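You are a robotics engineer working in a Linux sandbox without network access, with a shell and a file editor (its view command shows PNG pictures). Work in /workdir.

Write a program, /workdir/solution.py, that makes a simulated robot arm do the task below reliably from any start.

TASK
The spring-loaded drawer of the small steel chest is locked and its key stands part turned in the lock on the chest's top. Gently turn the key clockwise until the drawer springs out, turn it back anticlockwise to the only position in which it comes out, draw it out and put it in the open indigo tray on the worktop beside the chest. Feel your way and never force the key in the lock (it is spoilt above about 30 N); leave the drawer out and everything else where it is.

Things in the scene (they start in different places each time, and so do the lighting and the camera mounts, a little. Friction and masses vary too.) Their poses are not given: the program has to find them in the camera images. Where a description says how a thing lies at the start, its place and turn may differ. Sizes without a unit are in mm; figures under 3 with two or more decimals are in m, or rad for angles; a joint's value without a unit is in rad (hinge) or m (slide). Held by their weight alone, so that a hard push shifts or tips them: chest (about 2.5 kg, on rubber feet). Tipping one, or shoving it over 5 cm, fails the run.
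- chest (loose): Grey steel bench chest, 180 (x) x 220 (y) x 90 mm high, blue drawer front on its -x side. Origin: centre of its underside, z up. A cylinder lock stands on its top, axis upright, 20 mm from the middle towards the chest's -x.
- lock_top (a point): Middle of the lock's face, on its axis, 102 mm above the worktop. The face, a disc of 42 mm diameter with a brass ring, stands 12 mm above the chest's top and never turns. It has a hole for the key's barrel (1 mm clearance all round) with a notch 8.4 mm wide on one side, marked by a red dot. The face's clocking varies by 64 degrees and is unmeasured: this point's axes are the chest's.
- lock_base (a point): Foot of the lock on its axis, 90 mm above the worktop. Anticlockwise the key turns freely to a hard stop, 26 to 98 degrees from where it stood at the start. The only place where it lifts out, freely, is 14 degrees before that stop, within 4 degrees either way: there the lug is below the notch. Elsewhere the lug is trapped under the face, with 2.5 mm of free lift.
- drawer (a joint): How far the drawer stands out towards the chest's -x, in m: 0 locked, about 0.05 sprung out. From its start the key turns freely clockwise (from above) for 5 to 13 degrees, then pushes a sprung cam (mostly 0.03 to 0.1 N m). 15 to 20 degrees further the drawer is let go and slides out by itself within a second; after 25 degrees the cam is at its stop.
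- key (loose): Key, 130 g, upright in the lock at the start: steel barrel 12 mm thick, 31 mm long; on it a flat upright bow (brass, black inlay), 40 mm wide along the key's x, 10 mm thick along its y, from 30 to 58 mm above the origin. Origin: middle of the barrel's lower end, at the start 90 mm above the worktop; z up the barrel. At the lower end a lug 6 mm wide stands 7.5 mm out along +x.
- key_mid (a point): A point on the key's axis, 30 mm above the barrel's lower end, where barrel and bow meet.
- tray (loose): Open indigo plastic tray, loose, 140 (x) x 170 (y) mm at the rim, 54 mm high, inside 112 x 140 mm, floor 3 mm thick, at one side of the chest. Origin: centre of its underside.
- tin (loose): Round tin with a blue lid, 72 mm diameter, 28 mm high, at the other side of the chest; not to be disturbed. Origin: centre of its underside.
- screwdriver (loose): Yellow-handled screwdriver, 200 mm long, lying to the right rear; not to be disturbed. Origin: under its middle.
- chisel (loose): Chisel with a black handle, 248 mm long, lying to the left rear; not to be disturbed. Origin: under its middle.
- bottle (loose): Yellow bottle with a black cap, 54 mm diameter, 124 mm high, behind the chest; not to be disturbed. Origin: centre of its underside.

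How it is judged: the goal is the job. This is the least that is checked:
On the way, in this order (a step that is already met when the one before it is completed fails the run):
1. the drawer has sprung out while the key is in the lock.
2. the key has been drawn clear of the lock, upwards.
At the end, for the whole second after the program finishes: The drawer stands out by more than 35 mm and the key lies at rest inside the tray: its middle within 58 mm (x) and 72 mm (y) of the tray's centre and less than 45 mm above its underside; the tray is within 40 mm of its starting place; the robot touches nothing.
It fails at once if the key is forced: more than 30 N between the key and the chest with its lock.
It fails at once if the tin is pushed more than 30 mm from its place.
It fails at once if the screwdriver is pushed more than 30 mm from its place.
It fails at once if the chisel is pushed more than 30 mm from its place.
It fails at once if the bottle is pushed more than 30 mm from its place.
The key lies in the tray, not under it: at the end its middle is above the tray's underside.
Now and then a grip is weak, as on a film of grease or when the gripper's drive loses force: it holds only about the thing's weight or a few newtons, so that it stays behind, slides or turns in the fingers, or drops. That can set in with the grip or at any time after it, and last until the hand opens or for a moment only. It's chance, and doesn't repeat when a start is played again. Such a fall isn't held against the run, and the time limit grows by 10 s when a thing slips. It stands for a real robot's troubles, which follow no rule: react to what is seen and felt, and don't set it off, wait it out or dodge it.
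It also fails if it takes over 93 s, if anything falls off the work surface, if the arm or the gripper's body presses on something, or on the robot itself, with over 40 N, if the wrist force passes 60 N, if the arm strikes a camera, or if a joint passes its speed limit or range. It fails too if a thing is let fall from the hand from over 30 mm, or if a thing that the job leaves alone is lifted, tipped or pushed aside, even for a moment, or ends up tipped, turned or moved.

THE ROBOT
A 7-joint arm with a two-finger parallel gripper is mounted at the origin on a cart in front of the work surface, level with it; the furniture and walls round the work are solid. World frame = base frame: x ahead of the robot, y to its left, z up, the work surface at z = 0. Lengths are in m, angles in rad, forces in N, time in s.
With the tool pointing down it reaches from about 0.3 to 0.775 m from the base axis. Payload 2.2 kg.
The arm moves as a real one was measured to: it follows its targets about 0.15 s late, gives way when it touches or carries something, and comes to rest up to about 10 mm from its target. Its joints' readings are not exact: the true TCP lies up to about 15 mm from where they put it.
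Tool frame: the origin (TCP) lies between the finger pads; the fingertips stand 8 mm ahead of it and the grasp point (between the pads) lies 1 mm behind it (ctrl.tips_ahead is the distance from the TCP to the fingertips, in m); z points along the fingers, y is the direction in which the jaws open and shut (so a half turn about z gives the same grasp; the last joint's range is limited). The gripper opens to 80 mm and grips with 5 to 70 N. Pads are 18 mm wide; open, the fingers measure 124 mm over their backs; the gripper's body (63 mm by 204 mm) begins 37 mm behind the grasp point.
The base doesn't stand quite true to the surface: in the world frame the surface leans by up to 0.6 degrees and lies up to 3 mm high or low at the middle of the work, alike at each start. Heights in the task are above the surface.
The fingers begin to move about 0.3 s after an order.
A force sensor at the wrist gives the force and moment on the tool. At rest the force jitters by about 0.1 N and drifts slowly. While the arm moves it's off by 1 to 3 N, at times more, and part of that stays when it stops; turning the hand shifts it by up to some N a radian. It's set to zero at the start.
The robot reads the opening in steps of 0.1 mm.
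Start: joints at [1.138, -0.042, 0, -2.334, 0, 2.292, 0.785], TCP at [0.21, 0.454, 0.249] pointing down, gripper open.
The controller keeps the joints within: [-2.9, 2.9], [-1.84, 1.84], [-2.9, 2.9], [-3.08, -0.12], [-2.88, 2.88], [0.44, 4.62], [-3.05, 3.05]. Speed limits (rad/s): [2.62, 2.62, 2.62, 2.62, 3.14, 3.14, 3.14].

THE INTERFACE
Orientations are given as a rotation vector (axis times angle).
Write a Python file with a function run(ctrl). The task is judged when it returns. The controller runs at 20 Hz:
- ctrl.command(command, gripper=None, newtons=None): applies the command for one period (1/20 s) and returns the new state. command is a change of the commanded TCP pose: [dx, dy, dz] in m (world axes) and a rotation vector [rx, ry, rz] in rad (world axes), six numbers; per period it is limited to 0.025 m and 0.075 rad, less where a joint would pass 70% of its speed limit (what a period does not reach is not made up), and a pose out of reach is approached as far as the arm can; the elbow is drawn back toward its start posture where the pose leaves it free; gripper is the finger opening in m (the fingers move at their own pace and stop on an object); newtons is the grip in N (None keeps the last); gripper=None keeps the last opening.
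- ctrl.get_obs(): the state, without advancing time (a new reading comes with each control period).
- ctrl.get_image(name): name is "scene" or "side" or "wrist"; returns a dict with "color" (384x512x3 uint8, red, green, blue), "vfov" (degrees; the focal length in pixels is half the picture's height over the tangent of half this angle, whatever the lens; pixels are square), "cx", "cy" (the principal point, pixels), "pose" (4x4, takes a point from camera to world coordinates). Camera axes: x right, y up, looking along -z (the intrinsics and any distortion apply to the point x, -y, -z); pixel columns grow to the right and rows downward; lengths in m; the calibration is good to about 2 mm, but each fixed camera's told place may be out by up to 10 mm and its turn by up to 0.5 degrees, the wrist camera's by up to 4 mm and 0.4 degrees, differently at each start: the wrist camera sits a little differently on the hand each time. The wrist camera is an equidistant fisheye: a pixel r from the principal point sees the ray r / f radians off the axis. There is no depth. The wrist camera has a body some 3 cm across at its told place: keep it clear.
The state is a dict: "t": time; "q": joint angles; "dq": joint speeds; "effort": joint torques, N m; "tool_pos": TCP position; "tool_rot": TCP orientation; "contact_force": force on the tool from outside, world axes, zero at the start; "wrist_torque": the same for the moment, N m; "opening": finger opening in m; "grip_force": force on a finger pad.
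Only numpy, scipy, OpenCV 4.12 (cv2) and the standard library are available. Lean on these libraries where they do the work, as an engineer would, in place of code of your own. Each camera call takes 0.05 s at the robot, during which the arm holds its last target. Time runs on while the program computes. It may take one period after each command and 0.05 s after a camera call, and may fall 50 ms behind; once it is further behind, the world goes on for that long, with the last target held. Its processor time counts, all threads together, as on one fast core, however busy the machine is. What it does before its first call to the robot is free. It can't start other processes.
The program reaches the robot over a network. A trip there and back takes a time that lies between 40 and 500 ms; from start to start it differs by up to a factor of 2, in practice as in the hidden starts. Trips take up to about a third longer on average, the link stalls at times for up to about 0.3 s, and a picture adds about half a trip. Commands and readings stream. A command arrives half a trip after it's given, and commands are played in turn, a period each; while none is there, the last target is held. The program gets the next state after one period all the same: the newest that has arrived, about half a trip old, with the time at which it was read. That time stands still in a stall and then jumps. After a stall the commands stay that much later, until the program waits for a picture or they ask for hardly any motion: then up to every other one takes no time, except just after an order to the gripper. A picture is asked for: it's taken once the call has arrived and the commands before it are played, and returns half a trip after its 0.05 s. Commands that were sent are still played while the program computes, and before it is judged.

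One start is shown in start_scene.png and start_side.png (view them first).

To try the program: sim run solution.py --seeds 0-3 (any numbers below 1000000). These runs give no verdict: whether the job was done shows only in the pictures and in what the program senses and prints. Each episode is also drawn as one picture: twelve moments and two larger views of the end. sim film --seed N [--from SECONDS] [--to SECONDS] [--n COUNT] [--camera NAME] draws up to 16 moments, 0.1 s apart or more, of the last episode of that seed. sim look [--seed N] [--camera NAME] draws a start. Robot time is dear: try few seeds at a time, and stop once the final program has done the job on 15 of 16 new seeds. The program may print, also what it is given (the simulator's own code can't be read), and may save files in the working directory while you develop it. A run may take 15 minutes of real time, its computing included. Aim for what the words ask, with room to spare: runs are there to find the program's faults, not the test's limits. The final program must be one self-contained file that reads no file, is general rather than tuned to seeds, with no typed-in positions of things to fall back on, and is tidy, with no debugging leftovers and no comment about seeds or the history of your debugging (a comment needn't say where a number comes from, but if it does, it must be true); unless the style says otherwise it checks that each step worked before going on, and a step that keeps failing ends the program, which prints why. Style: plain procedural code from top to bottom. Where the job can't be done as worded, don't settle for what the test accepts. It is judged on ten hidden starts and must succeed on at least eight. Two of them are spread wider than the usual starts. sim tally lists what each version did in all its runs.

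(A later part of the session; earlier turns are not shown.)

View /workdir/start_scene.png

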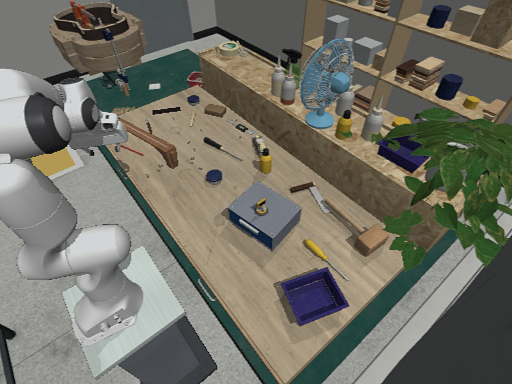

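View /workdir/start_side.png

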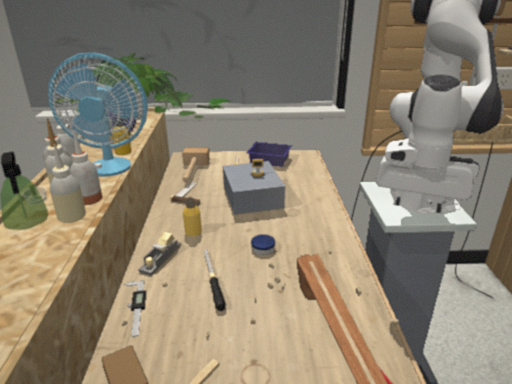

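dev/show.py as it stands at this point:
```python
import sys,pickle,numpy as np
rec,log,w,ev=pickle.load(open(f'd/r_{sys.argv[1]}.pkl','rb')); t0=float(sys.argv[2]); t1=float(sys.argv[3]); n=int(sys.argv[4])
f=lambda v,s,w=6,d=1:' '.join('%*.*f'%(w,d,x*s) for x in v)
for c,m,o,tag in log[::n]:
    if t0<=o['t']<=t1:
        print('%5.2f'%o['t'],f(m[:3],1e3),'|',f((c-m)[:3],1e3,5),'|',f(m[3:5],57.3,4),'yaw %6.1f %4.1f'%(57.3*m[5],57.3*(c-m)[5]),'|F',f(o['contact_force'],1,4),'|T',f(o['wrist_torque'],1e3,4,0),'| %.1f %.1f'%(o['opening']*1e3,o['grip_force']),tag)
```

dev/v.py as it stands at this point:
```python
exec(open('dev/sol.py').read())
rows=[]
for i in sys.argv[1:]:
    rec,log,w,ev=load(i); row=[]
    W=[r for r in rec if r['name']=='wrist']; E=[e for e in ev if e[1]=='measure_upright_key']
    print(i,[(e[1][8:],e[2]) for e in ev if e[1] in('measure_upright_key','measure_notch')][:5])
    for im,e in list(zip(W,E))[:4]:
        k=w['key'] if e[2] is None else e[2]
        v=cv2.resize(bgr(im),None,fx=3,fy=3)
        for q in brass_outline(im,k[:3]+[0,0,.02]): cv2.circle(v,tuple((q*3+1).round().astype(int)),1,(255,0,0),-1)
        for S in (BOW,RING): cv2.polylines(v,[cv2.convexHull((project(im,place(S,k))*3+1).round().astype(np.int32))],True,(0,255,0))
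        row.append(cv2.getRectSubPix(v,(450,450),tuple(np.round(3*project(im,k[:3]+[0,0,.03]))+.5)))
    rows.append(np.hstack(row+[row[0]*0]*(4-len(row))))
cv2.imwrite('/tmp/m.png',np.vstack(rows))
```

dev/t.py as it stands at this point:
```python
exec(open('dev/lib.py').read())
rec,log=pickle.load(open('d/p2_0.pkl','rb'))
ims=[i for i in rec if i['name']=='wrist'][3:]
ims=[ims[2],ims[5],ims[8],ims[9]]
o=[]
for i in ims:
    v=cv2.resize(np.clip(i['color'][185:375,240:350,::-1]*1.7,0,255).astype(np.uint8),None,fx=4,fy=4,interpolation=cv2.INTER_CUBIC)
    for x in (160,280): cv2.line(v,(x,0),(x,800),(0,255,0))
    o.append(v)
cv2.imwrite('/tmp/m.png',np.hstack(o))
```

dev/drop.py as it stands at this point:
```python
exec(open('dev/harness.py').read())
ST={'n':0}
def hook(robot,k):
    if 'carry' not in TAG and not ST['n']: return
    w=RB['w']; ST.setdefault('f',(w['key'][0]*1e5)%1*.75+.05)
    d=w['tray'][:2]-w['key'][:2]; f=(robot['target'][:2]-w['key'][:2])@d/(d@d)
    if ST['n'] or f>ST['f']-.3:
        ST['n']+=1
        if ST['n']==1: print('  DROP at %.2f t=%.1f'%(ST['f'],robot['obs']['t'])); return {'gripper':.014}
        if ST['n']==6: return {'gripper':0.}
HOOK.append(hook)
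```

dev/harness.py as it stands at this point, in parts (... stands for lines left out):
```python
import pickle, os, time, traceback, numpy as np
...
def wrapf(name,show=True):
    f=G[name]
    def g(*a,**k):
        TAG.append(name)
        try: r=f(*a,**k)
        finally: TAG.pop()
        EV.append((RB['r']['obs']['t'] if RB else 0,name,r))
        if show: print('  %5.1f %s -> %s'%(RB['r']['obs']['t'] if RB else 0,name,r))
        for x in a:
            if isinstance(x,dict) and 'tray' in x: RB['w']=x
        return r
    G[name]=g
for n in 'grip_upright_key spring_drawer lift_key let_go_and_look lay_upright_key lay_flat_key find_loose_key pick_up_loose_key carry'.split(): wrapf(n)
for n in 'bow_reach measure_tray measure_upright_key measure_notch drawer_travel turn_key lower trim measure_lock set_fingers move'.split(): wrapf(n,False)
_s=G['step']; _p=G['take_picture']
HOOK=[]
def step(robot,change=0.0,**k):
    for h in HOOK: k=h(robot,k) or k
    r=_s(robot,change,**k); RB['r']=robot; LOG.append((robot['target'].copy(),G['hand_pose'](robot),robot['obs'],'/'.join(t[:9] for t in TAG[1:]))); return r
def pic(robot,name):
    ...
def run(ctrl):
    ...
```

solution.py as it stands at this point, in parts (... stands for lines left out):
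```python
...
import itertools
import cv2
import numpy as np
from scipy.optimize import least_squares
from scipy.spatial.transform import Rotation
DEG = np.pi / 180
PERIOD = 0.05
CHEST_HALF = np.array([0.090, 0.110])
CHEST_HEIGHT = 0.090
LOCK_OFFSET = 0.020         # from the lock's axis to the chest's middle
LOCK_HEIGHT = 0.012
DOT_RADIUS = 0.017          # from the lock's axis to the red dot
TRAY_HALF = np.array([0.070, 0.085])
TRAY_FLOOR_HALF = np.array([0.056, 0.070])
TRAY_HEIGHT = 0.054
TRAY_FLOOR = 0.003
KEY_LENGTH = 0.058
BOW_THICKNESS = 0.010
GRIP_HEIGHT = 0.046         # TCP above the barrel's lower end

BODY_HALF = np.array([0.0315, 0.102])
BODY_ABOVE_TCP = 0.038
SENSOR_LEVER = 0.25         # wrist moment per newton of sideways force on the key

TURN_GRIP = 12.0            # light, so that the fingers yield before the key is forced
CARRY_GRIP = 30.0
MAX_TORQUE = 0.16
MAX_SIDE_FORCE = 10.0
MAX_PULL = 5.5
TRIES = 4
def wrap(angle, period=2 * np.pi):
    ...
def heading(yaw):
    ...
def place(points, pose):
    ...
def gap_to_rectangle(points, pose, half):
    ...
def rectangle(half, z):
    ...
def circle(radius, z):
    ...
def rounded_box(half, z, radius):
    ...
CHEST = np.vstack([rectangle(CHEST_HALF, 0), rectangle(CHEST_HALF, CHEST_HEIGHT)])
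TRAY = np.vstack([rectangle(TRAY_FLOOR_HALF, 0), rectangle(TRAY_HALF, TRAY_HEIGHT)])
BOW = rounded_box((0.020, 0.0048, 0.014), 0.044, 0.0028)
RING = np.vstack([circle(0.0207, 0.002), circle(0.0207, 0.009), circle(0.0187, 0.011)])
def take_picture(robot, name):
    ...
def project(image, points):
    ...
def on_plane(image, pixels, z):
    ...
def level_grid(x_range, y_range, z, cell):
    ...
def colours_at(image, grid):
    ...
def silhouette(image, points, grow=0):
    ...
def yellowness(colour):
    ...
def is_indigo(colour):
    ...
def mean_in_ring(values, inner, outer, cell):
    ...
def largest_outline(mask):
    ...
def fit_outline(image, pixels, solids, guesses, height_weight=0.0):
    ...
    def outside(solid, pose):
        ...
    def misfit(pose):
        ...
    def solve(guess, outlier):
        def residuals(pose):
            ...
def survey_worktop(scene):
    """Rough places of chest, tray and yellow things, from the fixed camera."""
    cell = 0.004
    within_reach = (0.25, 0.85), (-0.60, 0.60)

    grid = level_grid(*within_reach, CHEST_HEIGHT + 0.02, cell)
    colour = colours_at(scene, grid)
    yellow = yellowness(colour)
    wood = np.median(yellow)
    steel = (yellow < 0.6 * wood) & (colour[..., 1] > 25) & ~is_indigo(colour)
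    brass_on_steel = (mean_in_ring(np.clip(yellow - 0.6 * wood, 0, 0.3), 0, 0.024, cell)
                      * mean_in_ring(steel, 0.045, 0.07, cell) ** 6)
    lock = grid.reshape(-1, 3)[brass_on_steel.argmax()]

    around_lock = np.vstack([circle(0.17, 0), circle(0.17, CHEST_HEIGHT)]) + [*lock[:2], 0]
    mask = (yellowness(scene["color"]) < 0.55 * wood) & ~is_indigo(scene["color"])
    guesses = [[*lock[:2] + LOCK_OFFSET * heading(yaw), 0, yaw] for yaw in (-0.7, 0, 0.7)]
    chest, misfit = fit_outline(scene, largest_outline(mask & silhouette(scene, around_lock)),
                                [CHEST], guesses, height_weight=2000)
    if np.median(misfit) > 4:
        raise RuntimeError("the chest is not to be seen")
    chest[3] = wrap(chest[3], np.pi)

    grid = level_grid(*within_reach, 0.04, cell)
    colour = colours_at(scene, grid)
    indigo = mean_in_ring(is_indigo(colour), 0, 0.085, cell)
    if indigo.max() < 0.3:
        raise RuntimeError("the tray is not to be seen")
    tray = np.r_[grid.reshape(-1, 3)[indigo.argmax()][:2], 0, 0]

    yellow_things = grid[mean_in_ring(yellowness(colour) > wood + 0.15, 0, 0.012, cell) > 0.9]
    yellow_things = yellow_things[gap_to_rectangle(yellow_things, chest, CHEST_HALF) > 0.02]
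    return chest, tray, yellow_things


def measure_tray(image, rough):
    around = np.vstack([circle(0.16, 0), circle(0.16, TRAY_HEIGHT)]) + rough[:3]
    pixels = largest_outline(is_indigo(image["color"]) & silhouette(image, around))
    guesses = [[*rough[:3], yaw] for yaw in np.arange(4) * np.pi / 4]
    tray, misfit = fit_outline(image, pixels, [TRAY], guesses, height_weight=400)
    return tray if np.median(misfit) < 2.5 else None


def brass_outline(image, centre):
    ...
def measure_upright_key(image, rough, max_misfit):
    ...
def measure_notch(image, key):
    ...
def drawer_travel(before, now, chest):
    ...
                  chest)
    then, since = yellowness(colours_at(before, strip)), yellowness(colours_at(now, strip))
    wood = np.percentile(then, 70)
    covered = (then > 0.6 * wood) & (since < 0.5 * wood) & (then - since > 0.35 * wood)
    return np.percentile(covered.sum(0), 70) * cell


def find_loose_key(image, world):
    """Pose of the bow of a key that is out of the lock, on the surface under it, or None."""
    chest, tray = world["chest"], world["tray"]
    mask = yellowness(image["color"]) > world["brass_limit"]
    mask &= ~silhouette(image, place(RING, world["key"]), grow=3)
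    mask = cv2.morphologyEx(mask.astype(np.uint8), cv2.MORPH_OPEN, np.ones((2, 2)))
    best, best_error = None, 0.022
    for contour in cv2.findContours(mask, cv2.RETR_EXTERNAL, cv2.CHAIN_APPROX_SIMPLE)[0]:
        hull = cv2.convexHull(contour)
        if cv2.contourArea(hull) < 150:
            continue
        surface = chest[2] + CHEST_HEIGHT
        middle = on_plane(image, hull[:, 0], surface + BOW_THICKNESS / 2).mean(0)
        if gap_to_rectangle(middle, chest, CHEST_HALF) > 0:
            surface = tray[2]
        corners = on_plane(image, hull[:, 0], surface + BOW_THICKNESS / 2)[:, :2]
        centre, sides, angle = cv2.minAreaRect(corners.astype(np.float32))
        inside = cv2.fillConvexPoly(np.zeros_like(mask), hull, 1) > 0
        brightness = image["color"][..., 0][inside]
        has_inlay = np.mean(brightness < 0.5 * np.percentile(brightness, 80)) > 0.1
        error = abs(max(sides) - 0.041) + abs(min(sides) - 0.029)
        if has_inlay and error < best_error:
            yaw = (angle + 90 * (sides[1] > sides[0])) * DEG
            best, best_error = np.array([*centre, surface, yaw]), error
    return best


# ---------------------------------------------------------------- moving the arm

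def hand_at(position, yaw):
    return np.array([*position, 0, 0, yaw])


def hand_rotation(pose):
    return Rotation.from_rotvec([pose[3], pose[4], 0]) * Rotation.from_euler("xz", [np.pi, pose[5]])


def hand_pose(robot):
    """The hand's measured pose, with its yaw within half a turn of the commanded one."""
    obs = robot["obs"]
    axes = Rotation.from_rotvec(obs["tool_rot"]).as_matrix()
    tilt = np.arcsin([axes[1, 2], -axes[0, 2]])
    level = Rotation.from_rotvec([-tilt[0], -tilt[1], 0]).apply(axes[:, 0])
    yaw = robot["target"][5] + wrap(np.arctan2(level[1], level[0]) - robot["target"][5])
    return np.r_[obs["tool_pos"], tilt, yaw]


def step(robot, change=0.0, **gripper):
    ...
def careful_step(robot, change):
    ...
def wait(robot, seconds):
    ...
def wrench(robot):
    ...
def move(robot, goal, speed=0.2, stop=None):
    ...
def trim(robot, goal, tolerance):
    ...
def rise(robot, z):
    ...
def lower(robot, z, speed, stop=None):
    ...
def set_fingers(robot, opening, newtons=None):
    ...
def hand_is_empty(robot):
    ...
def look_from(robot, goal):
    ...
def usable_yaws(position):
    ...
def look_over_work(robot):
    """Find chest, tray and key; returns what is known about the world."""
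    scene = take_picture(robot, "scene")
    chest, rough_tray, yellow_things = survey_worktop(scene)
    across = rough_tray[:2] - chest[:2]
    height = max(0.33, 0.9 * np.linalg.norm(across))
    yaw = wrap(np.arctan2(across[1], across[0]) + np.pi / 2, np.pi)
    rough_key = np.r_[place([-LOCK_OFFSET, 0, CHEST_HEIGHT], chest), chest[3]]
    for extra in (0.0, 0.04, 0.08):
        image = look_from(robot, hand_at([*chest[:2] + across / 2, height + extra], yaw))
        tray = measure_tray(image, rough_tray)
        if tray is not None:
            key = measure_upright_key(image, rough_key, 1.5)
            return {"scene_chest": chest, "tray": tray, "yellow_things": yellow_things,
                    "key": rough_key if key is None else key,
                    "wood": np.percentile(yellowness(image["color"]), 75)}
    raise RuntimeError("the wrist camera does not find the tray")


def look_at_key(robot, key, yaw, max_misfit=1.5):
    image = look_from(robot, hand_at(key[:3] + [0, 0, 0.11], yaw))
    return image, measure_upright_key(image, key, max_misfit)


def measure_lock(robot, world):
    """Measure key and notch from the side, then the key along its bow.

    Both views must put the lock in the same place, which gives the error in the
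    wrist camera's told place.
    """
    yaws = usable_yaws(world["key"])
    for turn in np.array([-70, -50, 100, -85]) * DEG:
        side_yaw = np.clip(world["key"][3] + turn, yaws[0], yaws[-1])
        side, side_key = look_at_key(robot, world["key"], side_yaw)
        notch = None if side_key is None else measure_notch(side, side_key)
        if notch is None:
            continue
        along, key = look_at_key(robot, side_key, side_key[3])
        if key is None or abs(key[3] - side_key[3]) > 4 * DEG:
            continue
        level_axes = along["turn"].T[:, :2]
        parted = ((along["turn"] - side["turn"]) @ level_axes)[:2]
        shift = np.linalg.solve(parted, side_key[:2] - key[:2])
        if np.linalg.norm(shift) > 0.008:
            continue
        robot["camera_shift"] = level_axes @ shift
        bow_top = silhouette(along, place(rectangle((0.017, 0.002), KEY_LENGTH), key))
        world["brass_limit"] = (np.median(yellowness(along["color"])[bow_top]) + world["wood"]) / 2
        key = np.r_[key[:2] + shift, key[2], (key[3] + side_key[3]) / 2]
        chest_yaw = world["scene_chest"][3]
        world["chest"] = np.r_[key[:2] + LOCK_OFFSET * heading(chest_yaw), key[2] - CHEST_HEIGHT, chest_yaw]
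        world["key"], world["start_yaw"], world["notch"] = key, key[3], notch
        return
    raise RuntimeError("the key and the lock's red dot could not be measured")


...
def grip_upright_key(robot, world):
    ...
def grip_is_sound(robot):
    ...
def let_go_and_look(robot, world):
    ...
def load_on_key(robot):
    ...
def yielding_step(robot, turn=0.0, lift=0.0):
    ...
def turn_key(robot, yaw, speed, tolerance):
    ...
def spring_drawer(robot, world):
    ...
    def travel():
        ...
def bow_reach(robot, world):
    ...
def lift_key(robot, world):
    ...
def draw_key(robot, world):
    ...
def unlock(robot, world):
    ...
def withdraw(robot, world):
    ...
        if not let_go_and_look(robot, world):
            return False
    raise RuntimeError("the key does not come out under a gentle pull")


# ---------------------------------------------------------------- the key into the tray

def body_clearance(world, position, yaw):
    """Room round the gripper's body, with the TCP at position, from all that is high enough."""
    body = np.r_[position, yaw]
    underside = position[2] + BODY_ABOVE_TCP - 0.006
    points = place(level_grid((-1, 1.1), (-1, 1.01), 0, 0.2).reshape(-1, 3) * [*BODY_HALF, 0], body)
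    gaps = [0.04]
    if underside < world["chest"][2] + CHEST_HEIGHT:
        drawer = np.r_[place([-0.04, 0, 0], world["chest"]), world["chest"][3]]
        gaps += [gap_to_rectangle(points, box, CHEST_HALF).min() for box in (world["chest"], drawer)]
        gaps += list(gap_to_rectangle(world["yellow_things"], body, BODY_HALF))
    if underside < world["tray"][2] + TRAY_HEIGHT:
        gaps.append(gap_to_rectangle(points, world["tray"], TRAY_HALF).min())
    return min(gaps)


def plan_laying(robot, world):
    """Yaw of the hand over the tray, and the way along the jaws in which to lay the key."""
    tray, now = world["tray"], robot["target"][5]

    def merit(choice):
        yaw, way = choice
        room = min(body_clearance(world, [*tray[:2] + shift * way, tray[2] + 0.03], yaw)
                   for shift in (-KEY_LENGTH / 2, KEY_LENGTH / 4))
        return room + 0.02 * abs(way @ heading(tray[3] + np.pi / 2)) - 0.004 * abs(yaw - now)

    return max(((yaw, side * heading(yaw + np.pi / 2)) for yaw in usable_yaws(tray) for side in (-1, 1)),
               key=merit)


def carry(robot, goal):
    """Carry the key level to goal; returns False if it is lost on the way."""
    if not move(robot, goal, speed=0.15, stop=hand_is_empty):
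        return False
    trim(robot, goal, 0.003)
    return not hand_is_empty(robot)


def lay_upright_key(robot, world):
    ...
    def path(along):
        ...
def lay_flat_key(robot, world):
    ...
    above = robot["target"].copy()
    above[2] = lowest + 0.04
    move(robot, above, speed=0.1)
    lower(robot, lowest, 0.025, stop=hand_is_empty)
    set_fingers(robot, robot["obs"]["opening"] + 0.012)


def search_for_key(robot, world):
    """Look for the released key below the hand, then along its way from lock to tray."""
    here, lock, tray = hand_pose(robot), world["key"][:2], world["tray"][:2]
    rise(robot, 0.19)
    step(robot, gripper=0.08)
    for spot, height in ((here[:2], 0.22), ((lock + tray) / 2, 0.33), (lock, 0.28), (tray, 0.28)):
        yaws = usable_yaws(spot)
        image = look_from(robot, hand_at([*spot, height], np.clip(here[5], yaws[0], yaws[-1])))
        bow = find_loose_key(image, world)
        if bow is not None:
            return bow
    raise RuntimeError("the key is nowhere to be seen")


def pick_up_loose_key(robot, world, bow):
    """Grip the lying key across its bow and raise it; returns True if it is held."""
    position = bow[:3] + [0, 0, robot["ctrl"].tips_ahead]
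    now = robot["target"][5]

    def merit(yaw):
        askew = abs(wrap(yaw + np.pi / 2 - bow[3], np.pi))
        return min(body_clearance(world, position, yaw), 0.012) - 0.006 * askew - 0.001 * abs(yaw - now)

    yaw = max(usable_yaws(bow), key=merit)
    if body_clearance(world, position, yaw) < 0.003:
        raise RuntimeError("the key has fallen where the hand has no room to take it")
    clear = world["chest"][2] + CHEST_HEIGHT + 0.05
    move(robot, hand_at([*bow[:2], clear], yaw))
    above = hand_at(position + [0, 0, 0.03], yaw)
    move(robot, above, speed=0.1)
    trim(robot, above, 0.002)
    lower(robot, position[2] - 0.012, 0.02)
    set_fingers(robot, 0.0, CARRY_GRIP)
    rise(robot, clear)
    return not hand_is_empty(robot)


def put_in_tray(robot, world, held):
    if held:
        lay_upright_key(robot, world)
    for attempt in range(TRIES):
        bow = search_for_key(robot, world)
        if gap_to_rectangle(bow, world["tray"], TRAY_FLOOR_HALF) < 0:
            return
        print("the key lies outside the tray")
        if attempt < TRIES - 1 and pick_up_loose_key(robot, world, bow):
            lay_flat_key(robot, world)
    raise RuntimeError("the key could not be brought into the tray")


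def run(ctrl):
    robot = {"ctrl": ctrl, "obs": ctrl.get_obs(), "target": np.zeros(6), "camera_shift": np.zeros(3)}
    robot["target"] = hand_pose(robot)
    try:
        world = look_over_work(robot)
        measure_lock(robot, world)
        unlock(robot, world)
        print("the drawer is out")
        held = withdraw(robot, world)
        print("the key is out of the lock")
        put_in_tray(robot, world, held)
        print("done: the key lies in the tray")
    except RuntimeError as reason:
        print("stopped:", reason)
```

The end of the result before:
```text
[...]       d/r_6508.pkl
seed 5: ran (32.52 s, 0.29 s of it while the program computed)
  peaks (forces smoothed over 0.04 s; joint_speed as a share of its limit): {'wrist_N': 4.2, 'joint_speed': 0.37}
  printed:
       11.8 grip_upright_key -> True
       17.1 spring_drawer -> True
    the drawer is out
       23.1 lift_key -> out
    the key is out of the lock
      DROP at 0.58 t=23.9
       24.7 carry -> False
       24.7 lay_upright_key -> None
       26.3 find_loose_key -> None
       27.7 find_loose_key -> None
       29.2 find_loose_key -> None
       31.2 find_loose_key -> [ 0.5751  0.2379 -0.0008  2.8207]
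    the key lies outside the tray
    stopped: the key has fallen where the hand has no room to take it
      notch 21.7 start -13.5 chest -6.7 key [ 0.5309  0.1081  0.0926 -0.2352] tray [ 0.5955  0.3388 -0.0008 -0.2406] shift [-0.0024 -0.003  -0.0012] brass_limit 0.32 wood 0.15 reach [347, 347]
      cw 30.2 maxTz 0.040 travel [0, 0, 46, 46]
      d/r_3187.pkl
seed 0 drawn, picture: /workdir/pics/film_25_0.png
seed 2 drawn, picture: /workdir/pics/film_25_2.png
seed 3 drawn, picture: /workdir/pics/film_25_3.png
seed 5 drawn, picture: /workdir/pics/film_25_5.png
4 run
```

```bash
cd /workdir; cat > dev/v2.py <<'E'
exec(open('dev/sol.py').read())
ims=[]
for i in sys.argv[1:]:
    rec,log,w,ev=load(i)
    t0=[e[0] for e in ev if e[1]=='lift_key'][-1]
    for im in rec:
        if im['t']>t0 and im['name']=='wrist':
            v=bgr(im)
            for P in (place(CHEST,w['chest']),place(TRAY,w['tray'])):
                for q in project(im,P): cv2.circle(v,tuple(q.astype(int)),2,(0,0,255),-1)
            b=find_loose_key(im,w)
            if b is not None: cv2.polylines(v,[cv2.convexHull(project(im,place(rectangle((.02,.014),.01),b)).astype(np.int32))],True,(0,255,0))
            cv2.putText(v,'%s %.1f'%(i,im['t']),(5,20),0,.6,(255,255,255),2); ims.append(v)
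while len(ims)%3: ims.append(ims[0]*0)
cv2.imwrite('/tmp/m.png',np.vstack([np.hstack(ims[i:i+3]) for i in range(0,len(ims),3)]))
E
python3 dev/v2.py 4528 8272 6508 3187; python3 dev/show.py 4528 38 49.5 5
```

View /tmp/m.png

```text
38.02  474.6 -128.4   41.1 |   6.1  -1.7  -3.1 | -0.4  1.1 yaw   60.7 -0.8 |F -0.5  0.6  0.0 |T  -10  -13   -6 | 80.0 0.0 pick_up_l/trim
38.27  476.3 -128.8   40.0 |   5.9  -1.8  -2.6 | -0.4  1.0 yaw   60.7 -1.1 |F  0.2  0.1 -0.1 |T  -23  -42  -10 | 80.0 0.0 pick_up_l/trim
38.52  477.5 -129.1   40.6 |   6.8  -2.0  -4.2 | -0.3  0.7 yaw   60.5 -1.3 |F  0.2  0.0  0.4 |T   -5  -24   -4 | 80.0 0.0 pick_up_l/trim
38.77  479.0 -129.7   40.0 |   6.6  -1.8  -4.9 | -0.1  0.3 yaw   60.1 -1.1 |F  0.4  0.3  0.3 |T  -24   -0    0 | 80.0 0.0 pick_up_l/trim
39.02  480.3 -130.0   38.5 |   5.4  -1.5  -3.4 |  0.0  0.1 yaw   59.9 -0.9 |F  0.3  0.3 -0.0 |T  -13   13   -6 | 80.0 0.0 pick_up_l/lower
39.27  480.4 -130.0   38.0 |   5.2  -1.5  -7.9 |  0.0  0.0 yaw   59.9 -0.9 |F  0.1  0.4  0.2 |T  -22   -7   -6 | 80.0 0.0 pick_up_l/lower
39.52  479.8 -129.7   33.4 |   5.9  -1.8  -8.3 |  0.1  0.1 yaw   59.9 -0.9 |F -0.1  0.3  0.1 |T  -28    9   -8 | 80.0 0.0 pick_up_l/lower
39.77  480.0 -129.8   28.1 |   5.8  -1.8  -8.0 |  0.1  0.1 yaw   59.9 -0.9 |F -0.2 -0.0  0.3 |T  -32   15   -6 | 80.0 0.0 pick_up_l/lower
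40.02  480.2 -129.8   23.2 |   5.7  -1.8  -8.1 |  0.1  0.1 yaw   59.9 -0.9 |F -0.0  0.5 -0.1 |T  -13    5  -10 | 80.0 0.0 pick_up_l/lower
40.27  480.2 -129.9   18.3 |   5.6  -1.8  -8.2 |  0.1  0.1 yaw   59.9 -0.8 |F  0.1  0.6  0.7 |T  -18    3    6 | 80.0 0.0 pick_up_l/lower
40.52  480.3 -129.9   13.3 |   5.6  -1.9  -8.2 |  0.1  0.1 yaw   59.9 -0.8 |F  0.3  0.1  0.6 |T  -11    3  -11 | 80.0 0.0 pick_up_l/lower
40.77  480.3 -129.9   11.1 |   5.5  -1.9  -3.0 |  0.1  0.0 yaw   59.9 -0.8 |F -6.0  2.2 10.7 |T  165  933  -63 | 79.9 5.1 pick_up_l/set_finge
41.02  480.4 -129.9   11.1 |   5.5  -1.9  -3.0 |  0.1  0.0 yaw   59.8 -0.8 |F -5.7  2.2  9.0 |T  156  915  -60 | 79.9 4.3 pick_up_l/set_finge
41.27  481.2 -130.2   11.5 |   4.6  -1.5  -3.4 |  0.1 -0.1 yaw   59.8 -0.8 |F  0.3  0.2  0.2 |T  -24   10   -4 | 66.7 0.0 pick_up_l/set_finge
41.52  481.3 -130.0   11.5 |   4.5  -1.7  -3.4 |  0.1 -0.1 yaw   59.8 -0.8 |F  0.6  0.1  0.5 |T  -13  -97   10 | 41.9 19.7 pick_up_l/set_finge
41.77  481.4 -130.0   11.5 |   4.5  -1.7  -1.6 |  0.1 -0.1 yaw   59.8 -0.8 |F  0.2  0.3  0.1 |T   -9  -17   -6 | 41.5 29.0 pick_up_l/move
42.02  481.9 -130.2   11.8 |   3.9  -1.6  15.5 |  0.1 -0.2 yaw   59.8 -0.8 |F  0.0  0.3 -1.2 |T  -22   50   -4 | 41.5 29.0 pick_up_l/move
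42.27  489.1 -132.0   21.1 |  -3.3   0.3  36.1 | -0.2 -1.3 yaw   59.8 -0.8 |F  0.8 -0.7 -1.6 |T  -48   38    1 | 41.5 29.0 pick_up_l/move
42.52  495.6 -133.4   52.1 |  -9.8   1.7  39.4 | -0.3 -2.0 yaw   59.8 -0.8 |F  0.0 -1.0 -1.6 |T  -37   52   -3 | 41.5 29.0 pick_up_l/move
42.77  495.2 -133.0   88.9 |  -9.4   1.2  34.0 | -0.1 -2.0 yaw   59.8 -0.7 |F  1.2 -0.1 -1.7 |T  -43   72   -1 | 41.5 29.0 pick_up_l/move
43.02  494.2 -132.4  120.4 |  -8.4   0.6  23.0 |  0.0 -1.9 yaw   59.8 -0.7 |F  0.3  0.5 -0.6 |T  -45   68    9 | 41.5 29.0 pick_up_l/move
43.27  492.7 -131.8  139.8 |  -7.5  -1.9   7.3 |  0.1 -1.8 yaw   59.7  0.1 |F  0.4 -0.6  0.3 |T  -38   67   -1 | 41.5 29.0 lay_flat_/carry/move
43.52  490.2 -133.5  141.9 | -10.6 -19.5   3.4 |  0.2 -1.6 yaw   59.9  7.8 |F  0.4  0.9 -1.0 |T   25   61  -18 | 41.5 29.0 lay_flat_/carry/move
43.77  482.8 -154.7  141.1 | -12.9 -30.9   1.2 |  0.2 -1.5 yaw   66.5 14.5 |F  0.5  0.6  0.8 |T  -20   41  -17 | 41.5 29.0 lay_flat_/carry/move
44.02  470.3 -189.0  141.1 | -11.4 -33.7  -2.1 |  0.1 -1.5 yaw   78.9 17.2 |F  0.4  0.0 -0.4 |T  -47   43   22 | 41.5 29.0 lay_flat_/carry/move
44.27  461.1 -209.6  140.0 | -11.8 -45.7  -4.1 |  0.0 -1.4 yaw   89.2 20.1 |F  1.2  2.0 -1.8 |T   72   38   -6 | 41.5 29.0 lay_flat_/carry/move
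44.52  449.0 -245.1  137.5 |  -5.4 -29.5  -3.3 | -0.1 -1.4 yaw  102.3 14.9 |F  1.1  0.6 -1.0 |T -128   93    9 | 41.5 29.0 lay_flat_/carry/move
44.77  442.5 -268.9  134.3 |   0.5  -7.6  -0.3 | -0.2 -1.2 yaw  112.6  5.4 |F -1.3 -0.2 -2.0 |T -128   86   15 | 41.5 29.0 lay_flat_/carry/trim
45.02  442.3 -273.2  133.4 |   1.1  -4.4   0.8 | -0.1 -1.1 yaw  116.3  2.5 |F -0.4  0.1 -1.0 |T  -93   44   -2 | 41.5 29.0 lay_flat_/carry/trim
45.27  443.1 -272.8  134.1 |   0.4  -6.7   0.2 | -0.1 -0.7 yaw  117.5  1.9 |F -1.0  0.0 -1.1 |T  -78   53    1 | 41.5 29.0 lay_flat_/carry/trim
45.52  443.4 -274.5  134.4 |   0.0  -6.5  -0.3 |  0.0 -0.3 yaw  118.2  1.4 |F -0.9 -0.3 -1.2 |T -102   35   -7 | 41.5 29.0 lay_flat_/carry/trim
45.77  443.5 -275.8  133.6 |  -0.0  -5.2  -9.7 |  0.1 -0.1 yaw  118.3  1.2 |F -0.8 -0.2 -0.8 |T -103   21    9 | 41.5 29.0 lay_flat_/move
46.02  440.3 -273.9  123.6 |   3.1  -7.1 -22.5 |  0.6  0.9 yaw  118.4  1.2 |F -0.2 -0.7 -1.0 |T -103    6   -5 | 41.5 29.0 lay_flat_/move
46.27  438.1 -272.7  100.5 |   5.3  -8.4 -23.4 |  1.1  1.8 yaw  118.4  1.1 |F  0.2 -0.8 -1.4 |T -124  -38   -2 | 41.5 29.0 lay_flat_/move
46.52  438.4 -273.0   75.7 |   5.0  -8.1 -12.3 |  1.1  1.9 yaw  118.4  1.1 |F -0.3  0.6 -2.2 |T -130  -41    6 | 41.5 29.0 lay_flat_/move
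46.77  439.7 -273.8   63.3 |   3.7  -7.2  -0.3 |  1.1  1.8 yaw  118.4  1.1 |F -1.3  0.3 -1.4 |T -134  -45    4 | 41.5 29.0 lay_flat_/lower
47.02  441.0 -274.7   63.5 |   2.3  -6.3  -5.5 |  1.0  1.7 yaw  118.4  1.1 |F -0.8 -0.0 -1.1 |T -117  -26  -16 | 41.5 29.0 lay_flat_/lower
47.27  440.2 -274.1   60.0 |   2.9  -6.7  -8.2 |  1.1  1.8 yaw  118.4  1.1 |F -0.9  0.3 -1.0 |T -120  -27   -8 | 41.5 29.0 lay_flat_/lower
47.52  439.3 -273.7   52.8 |   3.9  -7.2  -7.3 |  1.1  1.8 yaw  118.4  1.1 |F -0.7  0.0 -1.6 |T -129  -32    3 | 41.5 29.0 lay_flat_/lower
47.77  439.4 -273.8   47.0 |   4.0  -7.2  -7.7 |  1.1  1.8 yaw  118.4  1.1 |F -0.7  0.1 -0.9 |T -132  -35   -1 | 41.5 29.0 lay_flat_/lower
48.02  439.6 -273.9   40.8 |   4.0  -7.2  -7.8 |  1.1  1.8 yaw  118.4  1.1 |F -0.4  0.5 -0.4 |T -126  -44   -3 | 41.5 29.0 lay_flat_/lower
48.27  439.7 -274.0   34.6 |   3.9  -7.1  -7.8 |  1.1  1.8 yaw  118.4  1.1 |F -1.0 -0.4 -1.1 |T -113  -33   -1 | 41.5 29.0 lay_flat_/lower
48.52  439.8 -274.1   28.4 |   3.9  -7.0  -7.9 |  1.1  1.8 yaw  118.4  1.1 |F -0.9 -0.2 -0.8 |T -119  -34   11 | 41.5 29.0 lay_flat_/lower
48.77  439.9 -274.2   22.3 |   3.9  -6.9  -3.1 |  1.1  1.8 yaw  118.4  1.1 |F -0.7 -0.1 -1.6 |T -127  -43    9 | 41.5 29.0 lay_flat_/set_finge
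49.02  440.8 -274.7   20.9 |   3.0  -6.4  -1.7 |  1.0  1.8 yaw  118.4  1.1 |F -0.2 -0.1  0.4 |T  -80   -4   -9 | 45.6 0.0 lay_flat_/set_finge
49.27  441.5 -275.2   21.4 |   2.2  -5.9  -2.2 |  1.0  1.7 yaw  118.4  1.1 |F -0.9 -0.0  0.3 |T -109  -17   -7 | 53.5 0.0 lay_flat_/set_finge
```

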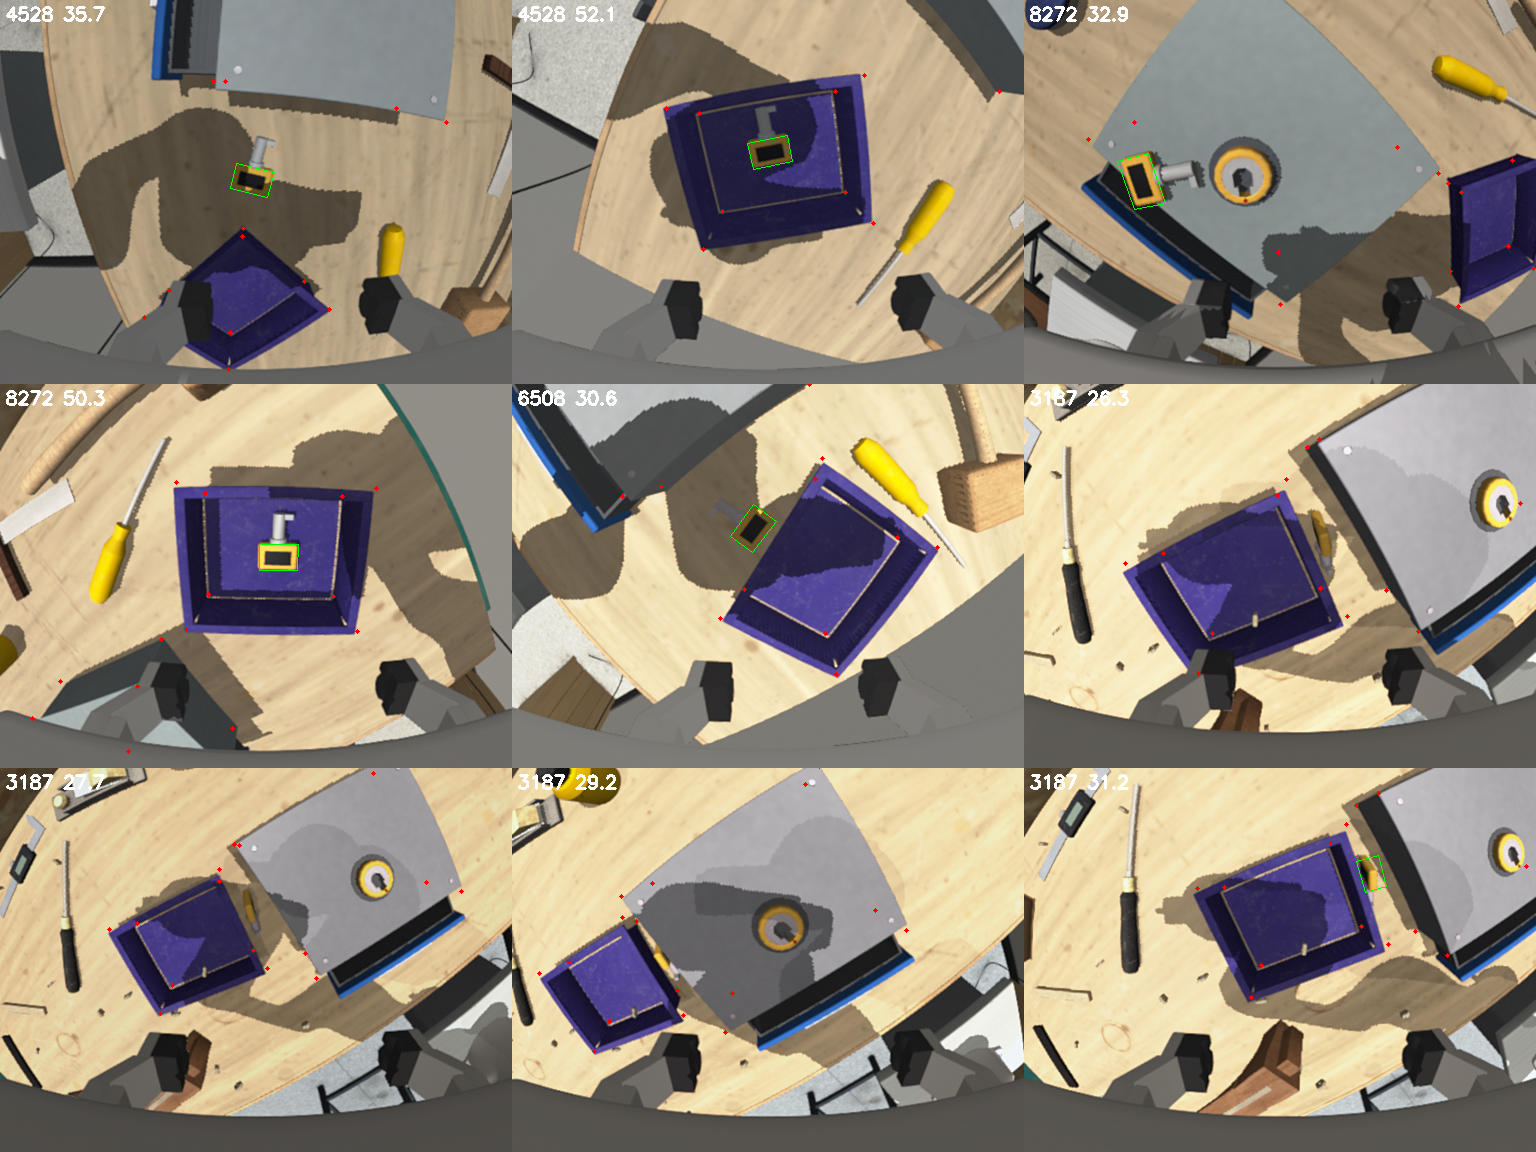

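```bash
cd /workdir; python3 - <<'E'
s=open('solution.py').read()
def rep(a,b):
    global s
    assert s.count(a)==1,(a,s.count(a)); s=s.replace(a,b)
def sect(a,b,new):
    global s
    i=s.index(a); j=s.index(b,i); s=s[:i]+new+s[j:]
rep('Rough places of chest, tray and yellow things','Rough poses of chest, tray and bottle')
sect('    yellow_things = grid[','def measure_tray','''    yellow = mean_in_ring(yellowness(colour) > wood + 0.15, 0, BOTTLE_RADIUS, cell)
    bottle = np.r_[grid.reshape(-1, 3)[yellow.argmax()][:2], 0, 0]
    return chest, tray, bottle


''')
rep('chest, rough_tray, yellow_things = ','chest, rough_tray, bottle = ')
rep('"yellow_things": yellow_things','"bottle": bottle')
rep('KEY_LENGTH = 0.058\n','BOTTLE_RADIUS = 0.027\nBOTTLE_HEIGHT = 0.124\nKEY_LENGTH = 0.058\nBOW_SIZE = (0.040, 0.028)\n')
rep('''    tilt = np.arcsin([axes[1, 2], -axes[0, 2]])
''','''    tilt = np.array([axes[1, 2], -axes[0, 2]]) / np.sinc(np.arccos(np.clip(-axes[2, 2], -1, 1)) / np.pi)
''')
sect('def find_loose_key','# ---------------------------------------------------------------- moving','''def find_loose_key(image, world):
    """A key out of the lock, as (pose, lies flat), or None.

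    The pose is that of the bow's middle, on the surface below it, with x towards the barrel.
    """
    chest = world["chest"]
    mask = yellowness(image["color"]) > world["brass_limit"]
    mask &= ~silhouette(image, place(RING, world["key"]), grow=3)
    mask = cv2.morphologyEx(mask.astype(np.uint8), cv2.MORPH_OPEN, np.ones((2, 2)))
    best, best_error = None, 0.028
    for contour in cv2.findContours(mask, cv2.RETR_EXTERNAL, cv2.CHAIN_APPROX_SIMPLE)[0]:
        hull = cv2.convexHull(contour)
        if cv2.contourArea(hull) < 150:
            continue
        surface = chest[2] + CHEST_HEIGHT
        middle = on_plane(image, hull[:, 0], surface + BOW_THICKNESS / 2).mean(0)
        if gap_to_rectangle(middle, chest, CHEST_HALF) > 0:
            surface = world["tray"][2]
        corners = on_plane(image, hull[:, 0], surface + BOW_THICKNESS / 2)[:, :2]
        centre, sides, angle = cv2.minAreaRect(corners.astype(np.float32))
        brightness = image["color"][..., 0][cv2.fillConvexPoly(np.zeros_like(mask), hull, 1) > 0]
        has_inlay = np.mean(brightness < 0.5 * np.percentile(brightness, 80)) > 0.15
        error = abs(max(sides) - BOW_SIZE[0]) + abs(min(sides) - BOW_SIZE[1]) + 0.008 * (not has_inlay)
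        off_way = min(np.linalg.norm(centre - np.linspace(chest[:2], world["tray"][:2], 10), axis=1))
        if error < best_error and off_way < 0.2:
            flat = min(sides) > 0.02
            yaw = (angle + 90 * ((sides[0] > sides[1]) == flat)) * DEG
            best, best_error = (np.array([*centre, surface, yaw]), flat), error
    if best is None:
        return None

    def barrel_contrast(pose):
        strips = colours_at(image, place(level_grid((0.02, 0.036), (-0.015, 0.02), 0.008, 0.005), pose))
        left, middle, right = strips.mean(0)[[0, 3, 6]]
        return min(np.abs(middle - left).sum(), np.abs(middle - right).sum())

    return max(best[0], best[0] + [0, 0, 0, np.pi], key=barrel_contrast), best[1]


''')
sect('def body_clearance','def plan_laying','''def hand_points(opening):
    """Points on the gripper's body, fingers and camera, in the tool frame."""
    body = level_grid((-1, 1.1), (-1, 1.1), 1, 0.25).reshape(-1, 3) * [*BODY_HALF, -BODY_ABOVE_TCP]
    half = opening / 2
    return np.vstack([body, body - [0, 0, 0.05],
                      rectangle((0.009, half), 0.002), rectangle((0.009, half + 0.012), 0.002),
                      rectangle((0.012, half + 0.022), -0.025),
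                      rectangle((0.02, 0.02), -0.063) + [0.077, -0.011, 0]])


def obstacles(world):
    """Chest, open drawer, lock and bottle as boxes: (pose, half size, height)."""
    chest = world["chest"]
    drawer = np.r_[place([-0.065, 0, 0], chest), chest[3]]
    return [(chest, CHEST_HALF, CHEST_HEIGHT), (drawer, CHEST_HALF, CHEST_HEIGHT - 0.005),
            (world["key"], 0.02, LOCK_HEIGHT), (world["bottle"], BOTTLE_RADIUS + 0.015, BOTTLE_HEIGHT)]


def clearance(boxes, hand, points):
    """Least room between the hand's points and the boxes."""
    points = hand_rotation(hand).apply(points) + hand[:3]
    return min(np.maximum(gap_to_rectangle(points, pose, half), points[:, 2] - pose[2] - height).min()
               for pose, half, height in boxes)


''')
rep('''    tray, now = world["tray"], robot["target"][5]
''','''    tray, now = world["tray"], robot["target"][5]
    boxes, points = obstacles(world), hand_points(0.036)
''')
rep('''        room = min(body_clearance(world, [*tray[:2] + shift * way, tray[2] + 0.03], yaw)
                   for shift in (-KEY_LENGTH / 2, KEY_LENGTH / 4))
        return room + 0.02''','''        room = min(clearance(boxes, hand_at([*tray[:2] + shift * way, tray[2] + 0.025], yaw), points)
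                   for shift in (-KEY_LENGTH / 2, KEY_LENGTH / 3))
        return 2 * min(room, 0.025) + 0.02''')
sect('def search_for_key','def run(ctrl)','''def search_for_key(robot, world):
    """Look for the released key below the hand, then along its way from lock to tray."""
    here, lock, tray = hand_pose(robot), world["key"][:2], world["tray"][:2]
    rise(robot, 0.19)
    step(robot, gripper=0.08)
    for spot, height in ((here[:2], 0.22), ((lock + tray) / 2, 0.30), (lock, 0.28), (tray, 0.28)):
        yaws = usable_yaws(spot)
        image = look_from(robot, hand_at([*spot, height], np.clip(here[5], yaws[0], yaws[-1])))
        found = find_loose_key(image, world)
        if found is not None:
            seen_tray = measure_tray(image, world["tray"])
            if seen_tray is not None and np.linalg.norm(seen_tray[:2] - tray) < 0.03:
                world["tray"] = seen_tray
            return found
    raise RuntimeError("the key is nowhere to be seen")


def plan_pick(robot, world, bow, flat):
    """Hand pose and opening for a lying key: across it or end to end, leaning away from walls."""
    boxes = obstacles(world) + [(world["tray"], TRAY_HALF, TRAY_HEIGHT)]
    grips = [(bow[:3], bow[3] + np.pi / 2, 0.064 if flat else 0.04, 0.0)]
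    if flat:
        grips.append((place([0.015, 0, 0], bow), bow[3], 0.08, 0.003))
    choices = []
    for centre, jaw_heading, opening, drawback in grips:
        points = hand_points(opening)
        for yaw, lean in itertools.product(usable_yaws(bow), np.arange(-30, 31, 10) * DEG):
            askew = abs(wrap(yaw + np.pi / 2 - jaw_heading, np.pi))
            if askew < 30 * DEG:
                height = robot["ctrl"].tips_ahead * np.cos(lean) + 0.009 * abs(np.sin(lean))
                hand = np.r_[centre + [0, 0, height], lean * heading(yaw + np.pi / 2), yaw]
                room = clearance(boxes, hand, points)
                cost = drawback + 0.006 * (askew + abs(lean)) + 0.0005 * abs(yaw - robot["target"][5])
                if room > 0.002:
                    choices.append((2 * min(room, 0.01) - cost, hand, opening))
    if not choices:
        raise RuntimeError("the key has fallen where the hand has no room to take it")
    return max(choices, key=lambda choice: choice[0])[1:]


def pick_up_loose_key(robot, world, bow, flat):
    """Feel down to the surface, grip the lying key and raise it; returns True if it is held."""
    grip, opening = plan_pick(robot, world, bow, flat)
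    clear, above = grip.copy(), grip.copy()
    clear[2] = world["chest"][2] + CHEST_HEIGHT + 0.06
    above[2] += 0.025
    step(robot, gripper=opening)
    move(robot, clear)
    move(robot, above, speed=0.1)
    trim(robot, above, 0.002)
    lower(robot, grip[2] - 0.012, 0.015)
    set_fingers(robot, 0.0, CARRY_GRIP)
    rise(robot, clear[2])
    return not hand_is_empty(robot)


def put_in_tray(robot, world, held):
    if held:
        lay_upright_key(robot, world)
    for attempt in range(TRIES):
        bow, flat = search_for_key(robot, world)
        if gap_to_rectangle(bow, world["tray"], TRAY_FLOOR_HALF) < 0:
            return
        print("the key lies outside the tray")
        if attempt < TRIES - 1 and pick_up_loose_key(robot, world, bow, flat):
            lay_flat_key(robot, world)
    raise RuntimeError("the key could not be brought into the tray")


''')
rep("move(robot, goal, speed=0.15, stop","move(robot, goal, speed=0.18, stop")
open('solution.py','w').write(s)
s=open('dev/harness.py').read().replace("'grip_upright_key ","'plan_pick grip_upright_key "); open('dev/harness.py','w').write(s)
s=open('dev/v2.py').read().replace("if b is not None: cv2.polylines(v,[cv2.convexHull(project(im,place(rectangle((.02,.014),.01),b)).astype(np.int32))],True,(0,255,0))","""if b is not None:
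                cv2.polylines(v,[cv2.convexHull(project(im,place(rectangle((.014,.02),.01),b[0])).astype(np.int32)),project(im,place([[0,0,.01],[.044,0,.01]],b[0])).astype(np.int32)],True,(0,255,0))
                w.setdefault('bottle',np.array([1,1,0,0.])); t=time.time()
                try: print(i,b,plan_pick({'ctrl':type('c',(),{'tips_ahead':.008}),'target':np.zeros(6)},w,*b),time.time()-t,measure_tray(im,w['tray']),w['tray'])
                except RuntimeError as e: print(i,b,e,measure_tray(im,w['tray']),w['tray'])"""); open('dev/v2.py','w').write(s)
E
python3 dev/v2.py 4528 8272 6508 3187
cat > dev/wrong.py <<'E'
exec(open('dev/harness.py').read())
_m=G['measure_lock']
def m(robot,world):
    _m(robot,world); world['notch']+=np.radians(22 if world['tray'][1]>0 else -11)
G['measure_lock']=m; G['TRIES']=1; wrapf('turn_key')
E
sim run dev/wrong.py --seeds 7,9 | cut -c1-250 | grep -v 'turn_key -> done'
```

View /tmp/m.png

```text
4528 (array([ 0.4808, -0.1301,  0.    ,  1.1977]), True) (array([ 0.4808, -0.1301,  0.008 ,  0.    , -0.    , -1.9223]), 0.064) 0.10151433944702148 [ 0.4437 -0.2729  0.0044  2.2345] [ 0.443  -0.2766  0.      2.2333]
4528 (array([ 0.4361, -0.2761,  0.    ,  2.2625]), True) the key has fallen where the hand has no room to take it [ 0.4397 -0.2773 -0.0006  2.2424] [ 0.443  -0.2766  0.      2.2333]
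8272 (array([0.464 , 0.0386, 0.0938, 5.5   ]), True) (array([ 0.464 ,  0.0386,  0.1018,  0.    ,  0.    , -0.7897]), 0.064) 0.09035897254943848 [ 0.6104 -0.3225  0.0032  2.4568] [ 0.6057 -0.3284  0.0007  2.4646]
8272 (array([ 0.5959, -0.3275,  0.0007,  5.6232]), True) the key has fallen where the hand has no room to take it [ 0.6047 -0.3241 -0.0012 -0.6747] [ 0.6057 -0.3284  0.0007  2.4646]
6508 (array([ 0.5305, -0.288 ,  0.0014,  1.8799]), True) the key has fallen where the hand has no room to take it [ 0.567  -0.3657  0.0019  1.9837] [ 0.568  -0.3629  0.0014  1.9799]
3187 (array([ 0.5738,  0.2659, -0.0008,  6.1219]), False) the key has fallen where the hand has no room to take it [ 0.5908  0.3459 -0.0021 -0.2436] [ 0.5955  0.3388 -0.0008 -0.2406]
3187 (array([ 0.5751,  0.2379, -0.0008,  5.9623]), False) the key has fallen where the hand has no room to take it [0.593  0.3454 0.0009 2.8906] [ 0.5955  0.3388 -0.0008 -0.2406]
seed 7: ran (54.43 s, 0.37 s of it while the program computed)
  peaks (forces smoothed over 0.04 s; joint_speed as a share of its limit): {'wrist_N': 8.74, 'joint_speed': 0.34}
  printed:
       11.8 grip_upright_key -> True
       21.7 spring_drawer -> True
    the drawer is out
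       30.8 lift_key -> trapped
       36.0 lift_key -> trapped
       41.0 lift_key -> trapped
       46.7 lift_key -> trapped
       49.9 lift_key -> trapped
    the key has not come with the hand: looking for it
       53.0 let_go_and_look -> True
    stopped: the key does not come out under a gentle pull
      notch 52.7 start -8.7 chest -8.8 key [0.4861 0.0106 0.0869 0.7273] tray [0.6028 0.2815 0.0027 1.9791] shift [-0.0001 -0.001  -0.0004] brass_limit 0.29 wood 0.14 reach [356, 356, 356, 356, 356]
      cw 45.2 maxTz 0.062 travel [0, 0, 0, 0, 0, 0, 0, 0, 44, 46]
      d/r_4056.pkl
seed 9: ran (44.21 s, 0.24 s of it while the program computed)
  peaks (forces smoothed over 0.04 s; joint_speed as a share of its limit): {'wrist_N': 6.39, 'joint_speed': 0.4}
  printed:
       13.6 grip_upright_key -> True
       21.8 spring_drawer -> True
    the drawer is out
       29.9 lift_key -> out
    the key is out of the lock
       32.5 carry -> True
       40.1 lay_upright_key -> None
       42.8 find_loose_key -> (array([ 0.5819, -0.384 ,  0.0022,  1.414 ]), True)
    done: the key lies in the tray
      notch 54.9 start -2.5 chest 6.1 key [ 0.4701 -0.1241  0.0911 -0.0439] tray [ 0.5831 -0.3843 -0.001  -0.347 ] shift [-0.0024  0.0006  0.0002] brass_limit 0.27 wood 0.14 reach [362, 362]
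      cw 40.0 maxTz 0.072 travel [0, 0, 0, 0, 0, 0, 34, 46]
      d/r_2528.pkl
seed 7 drawn, picture: /workdir/pics/film_27_7.png
seed 9 drawn, picture: /workdir/pics/film_27_9.png
2 run
```

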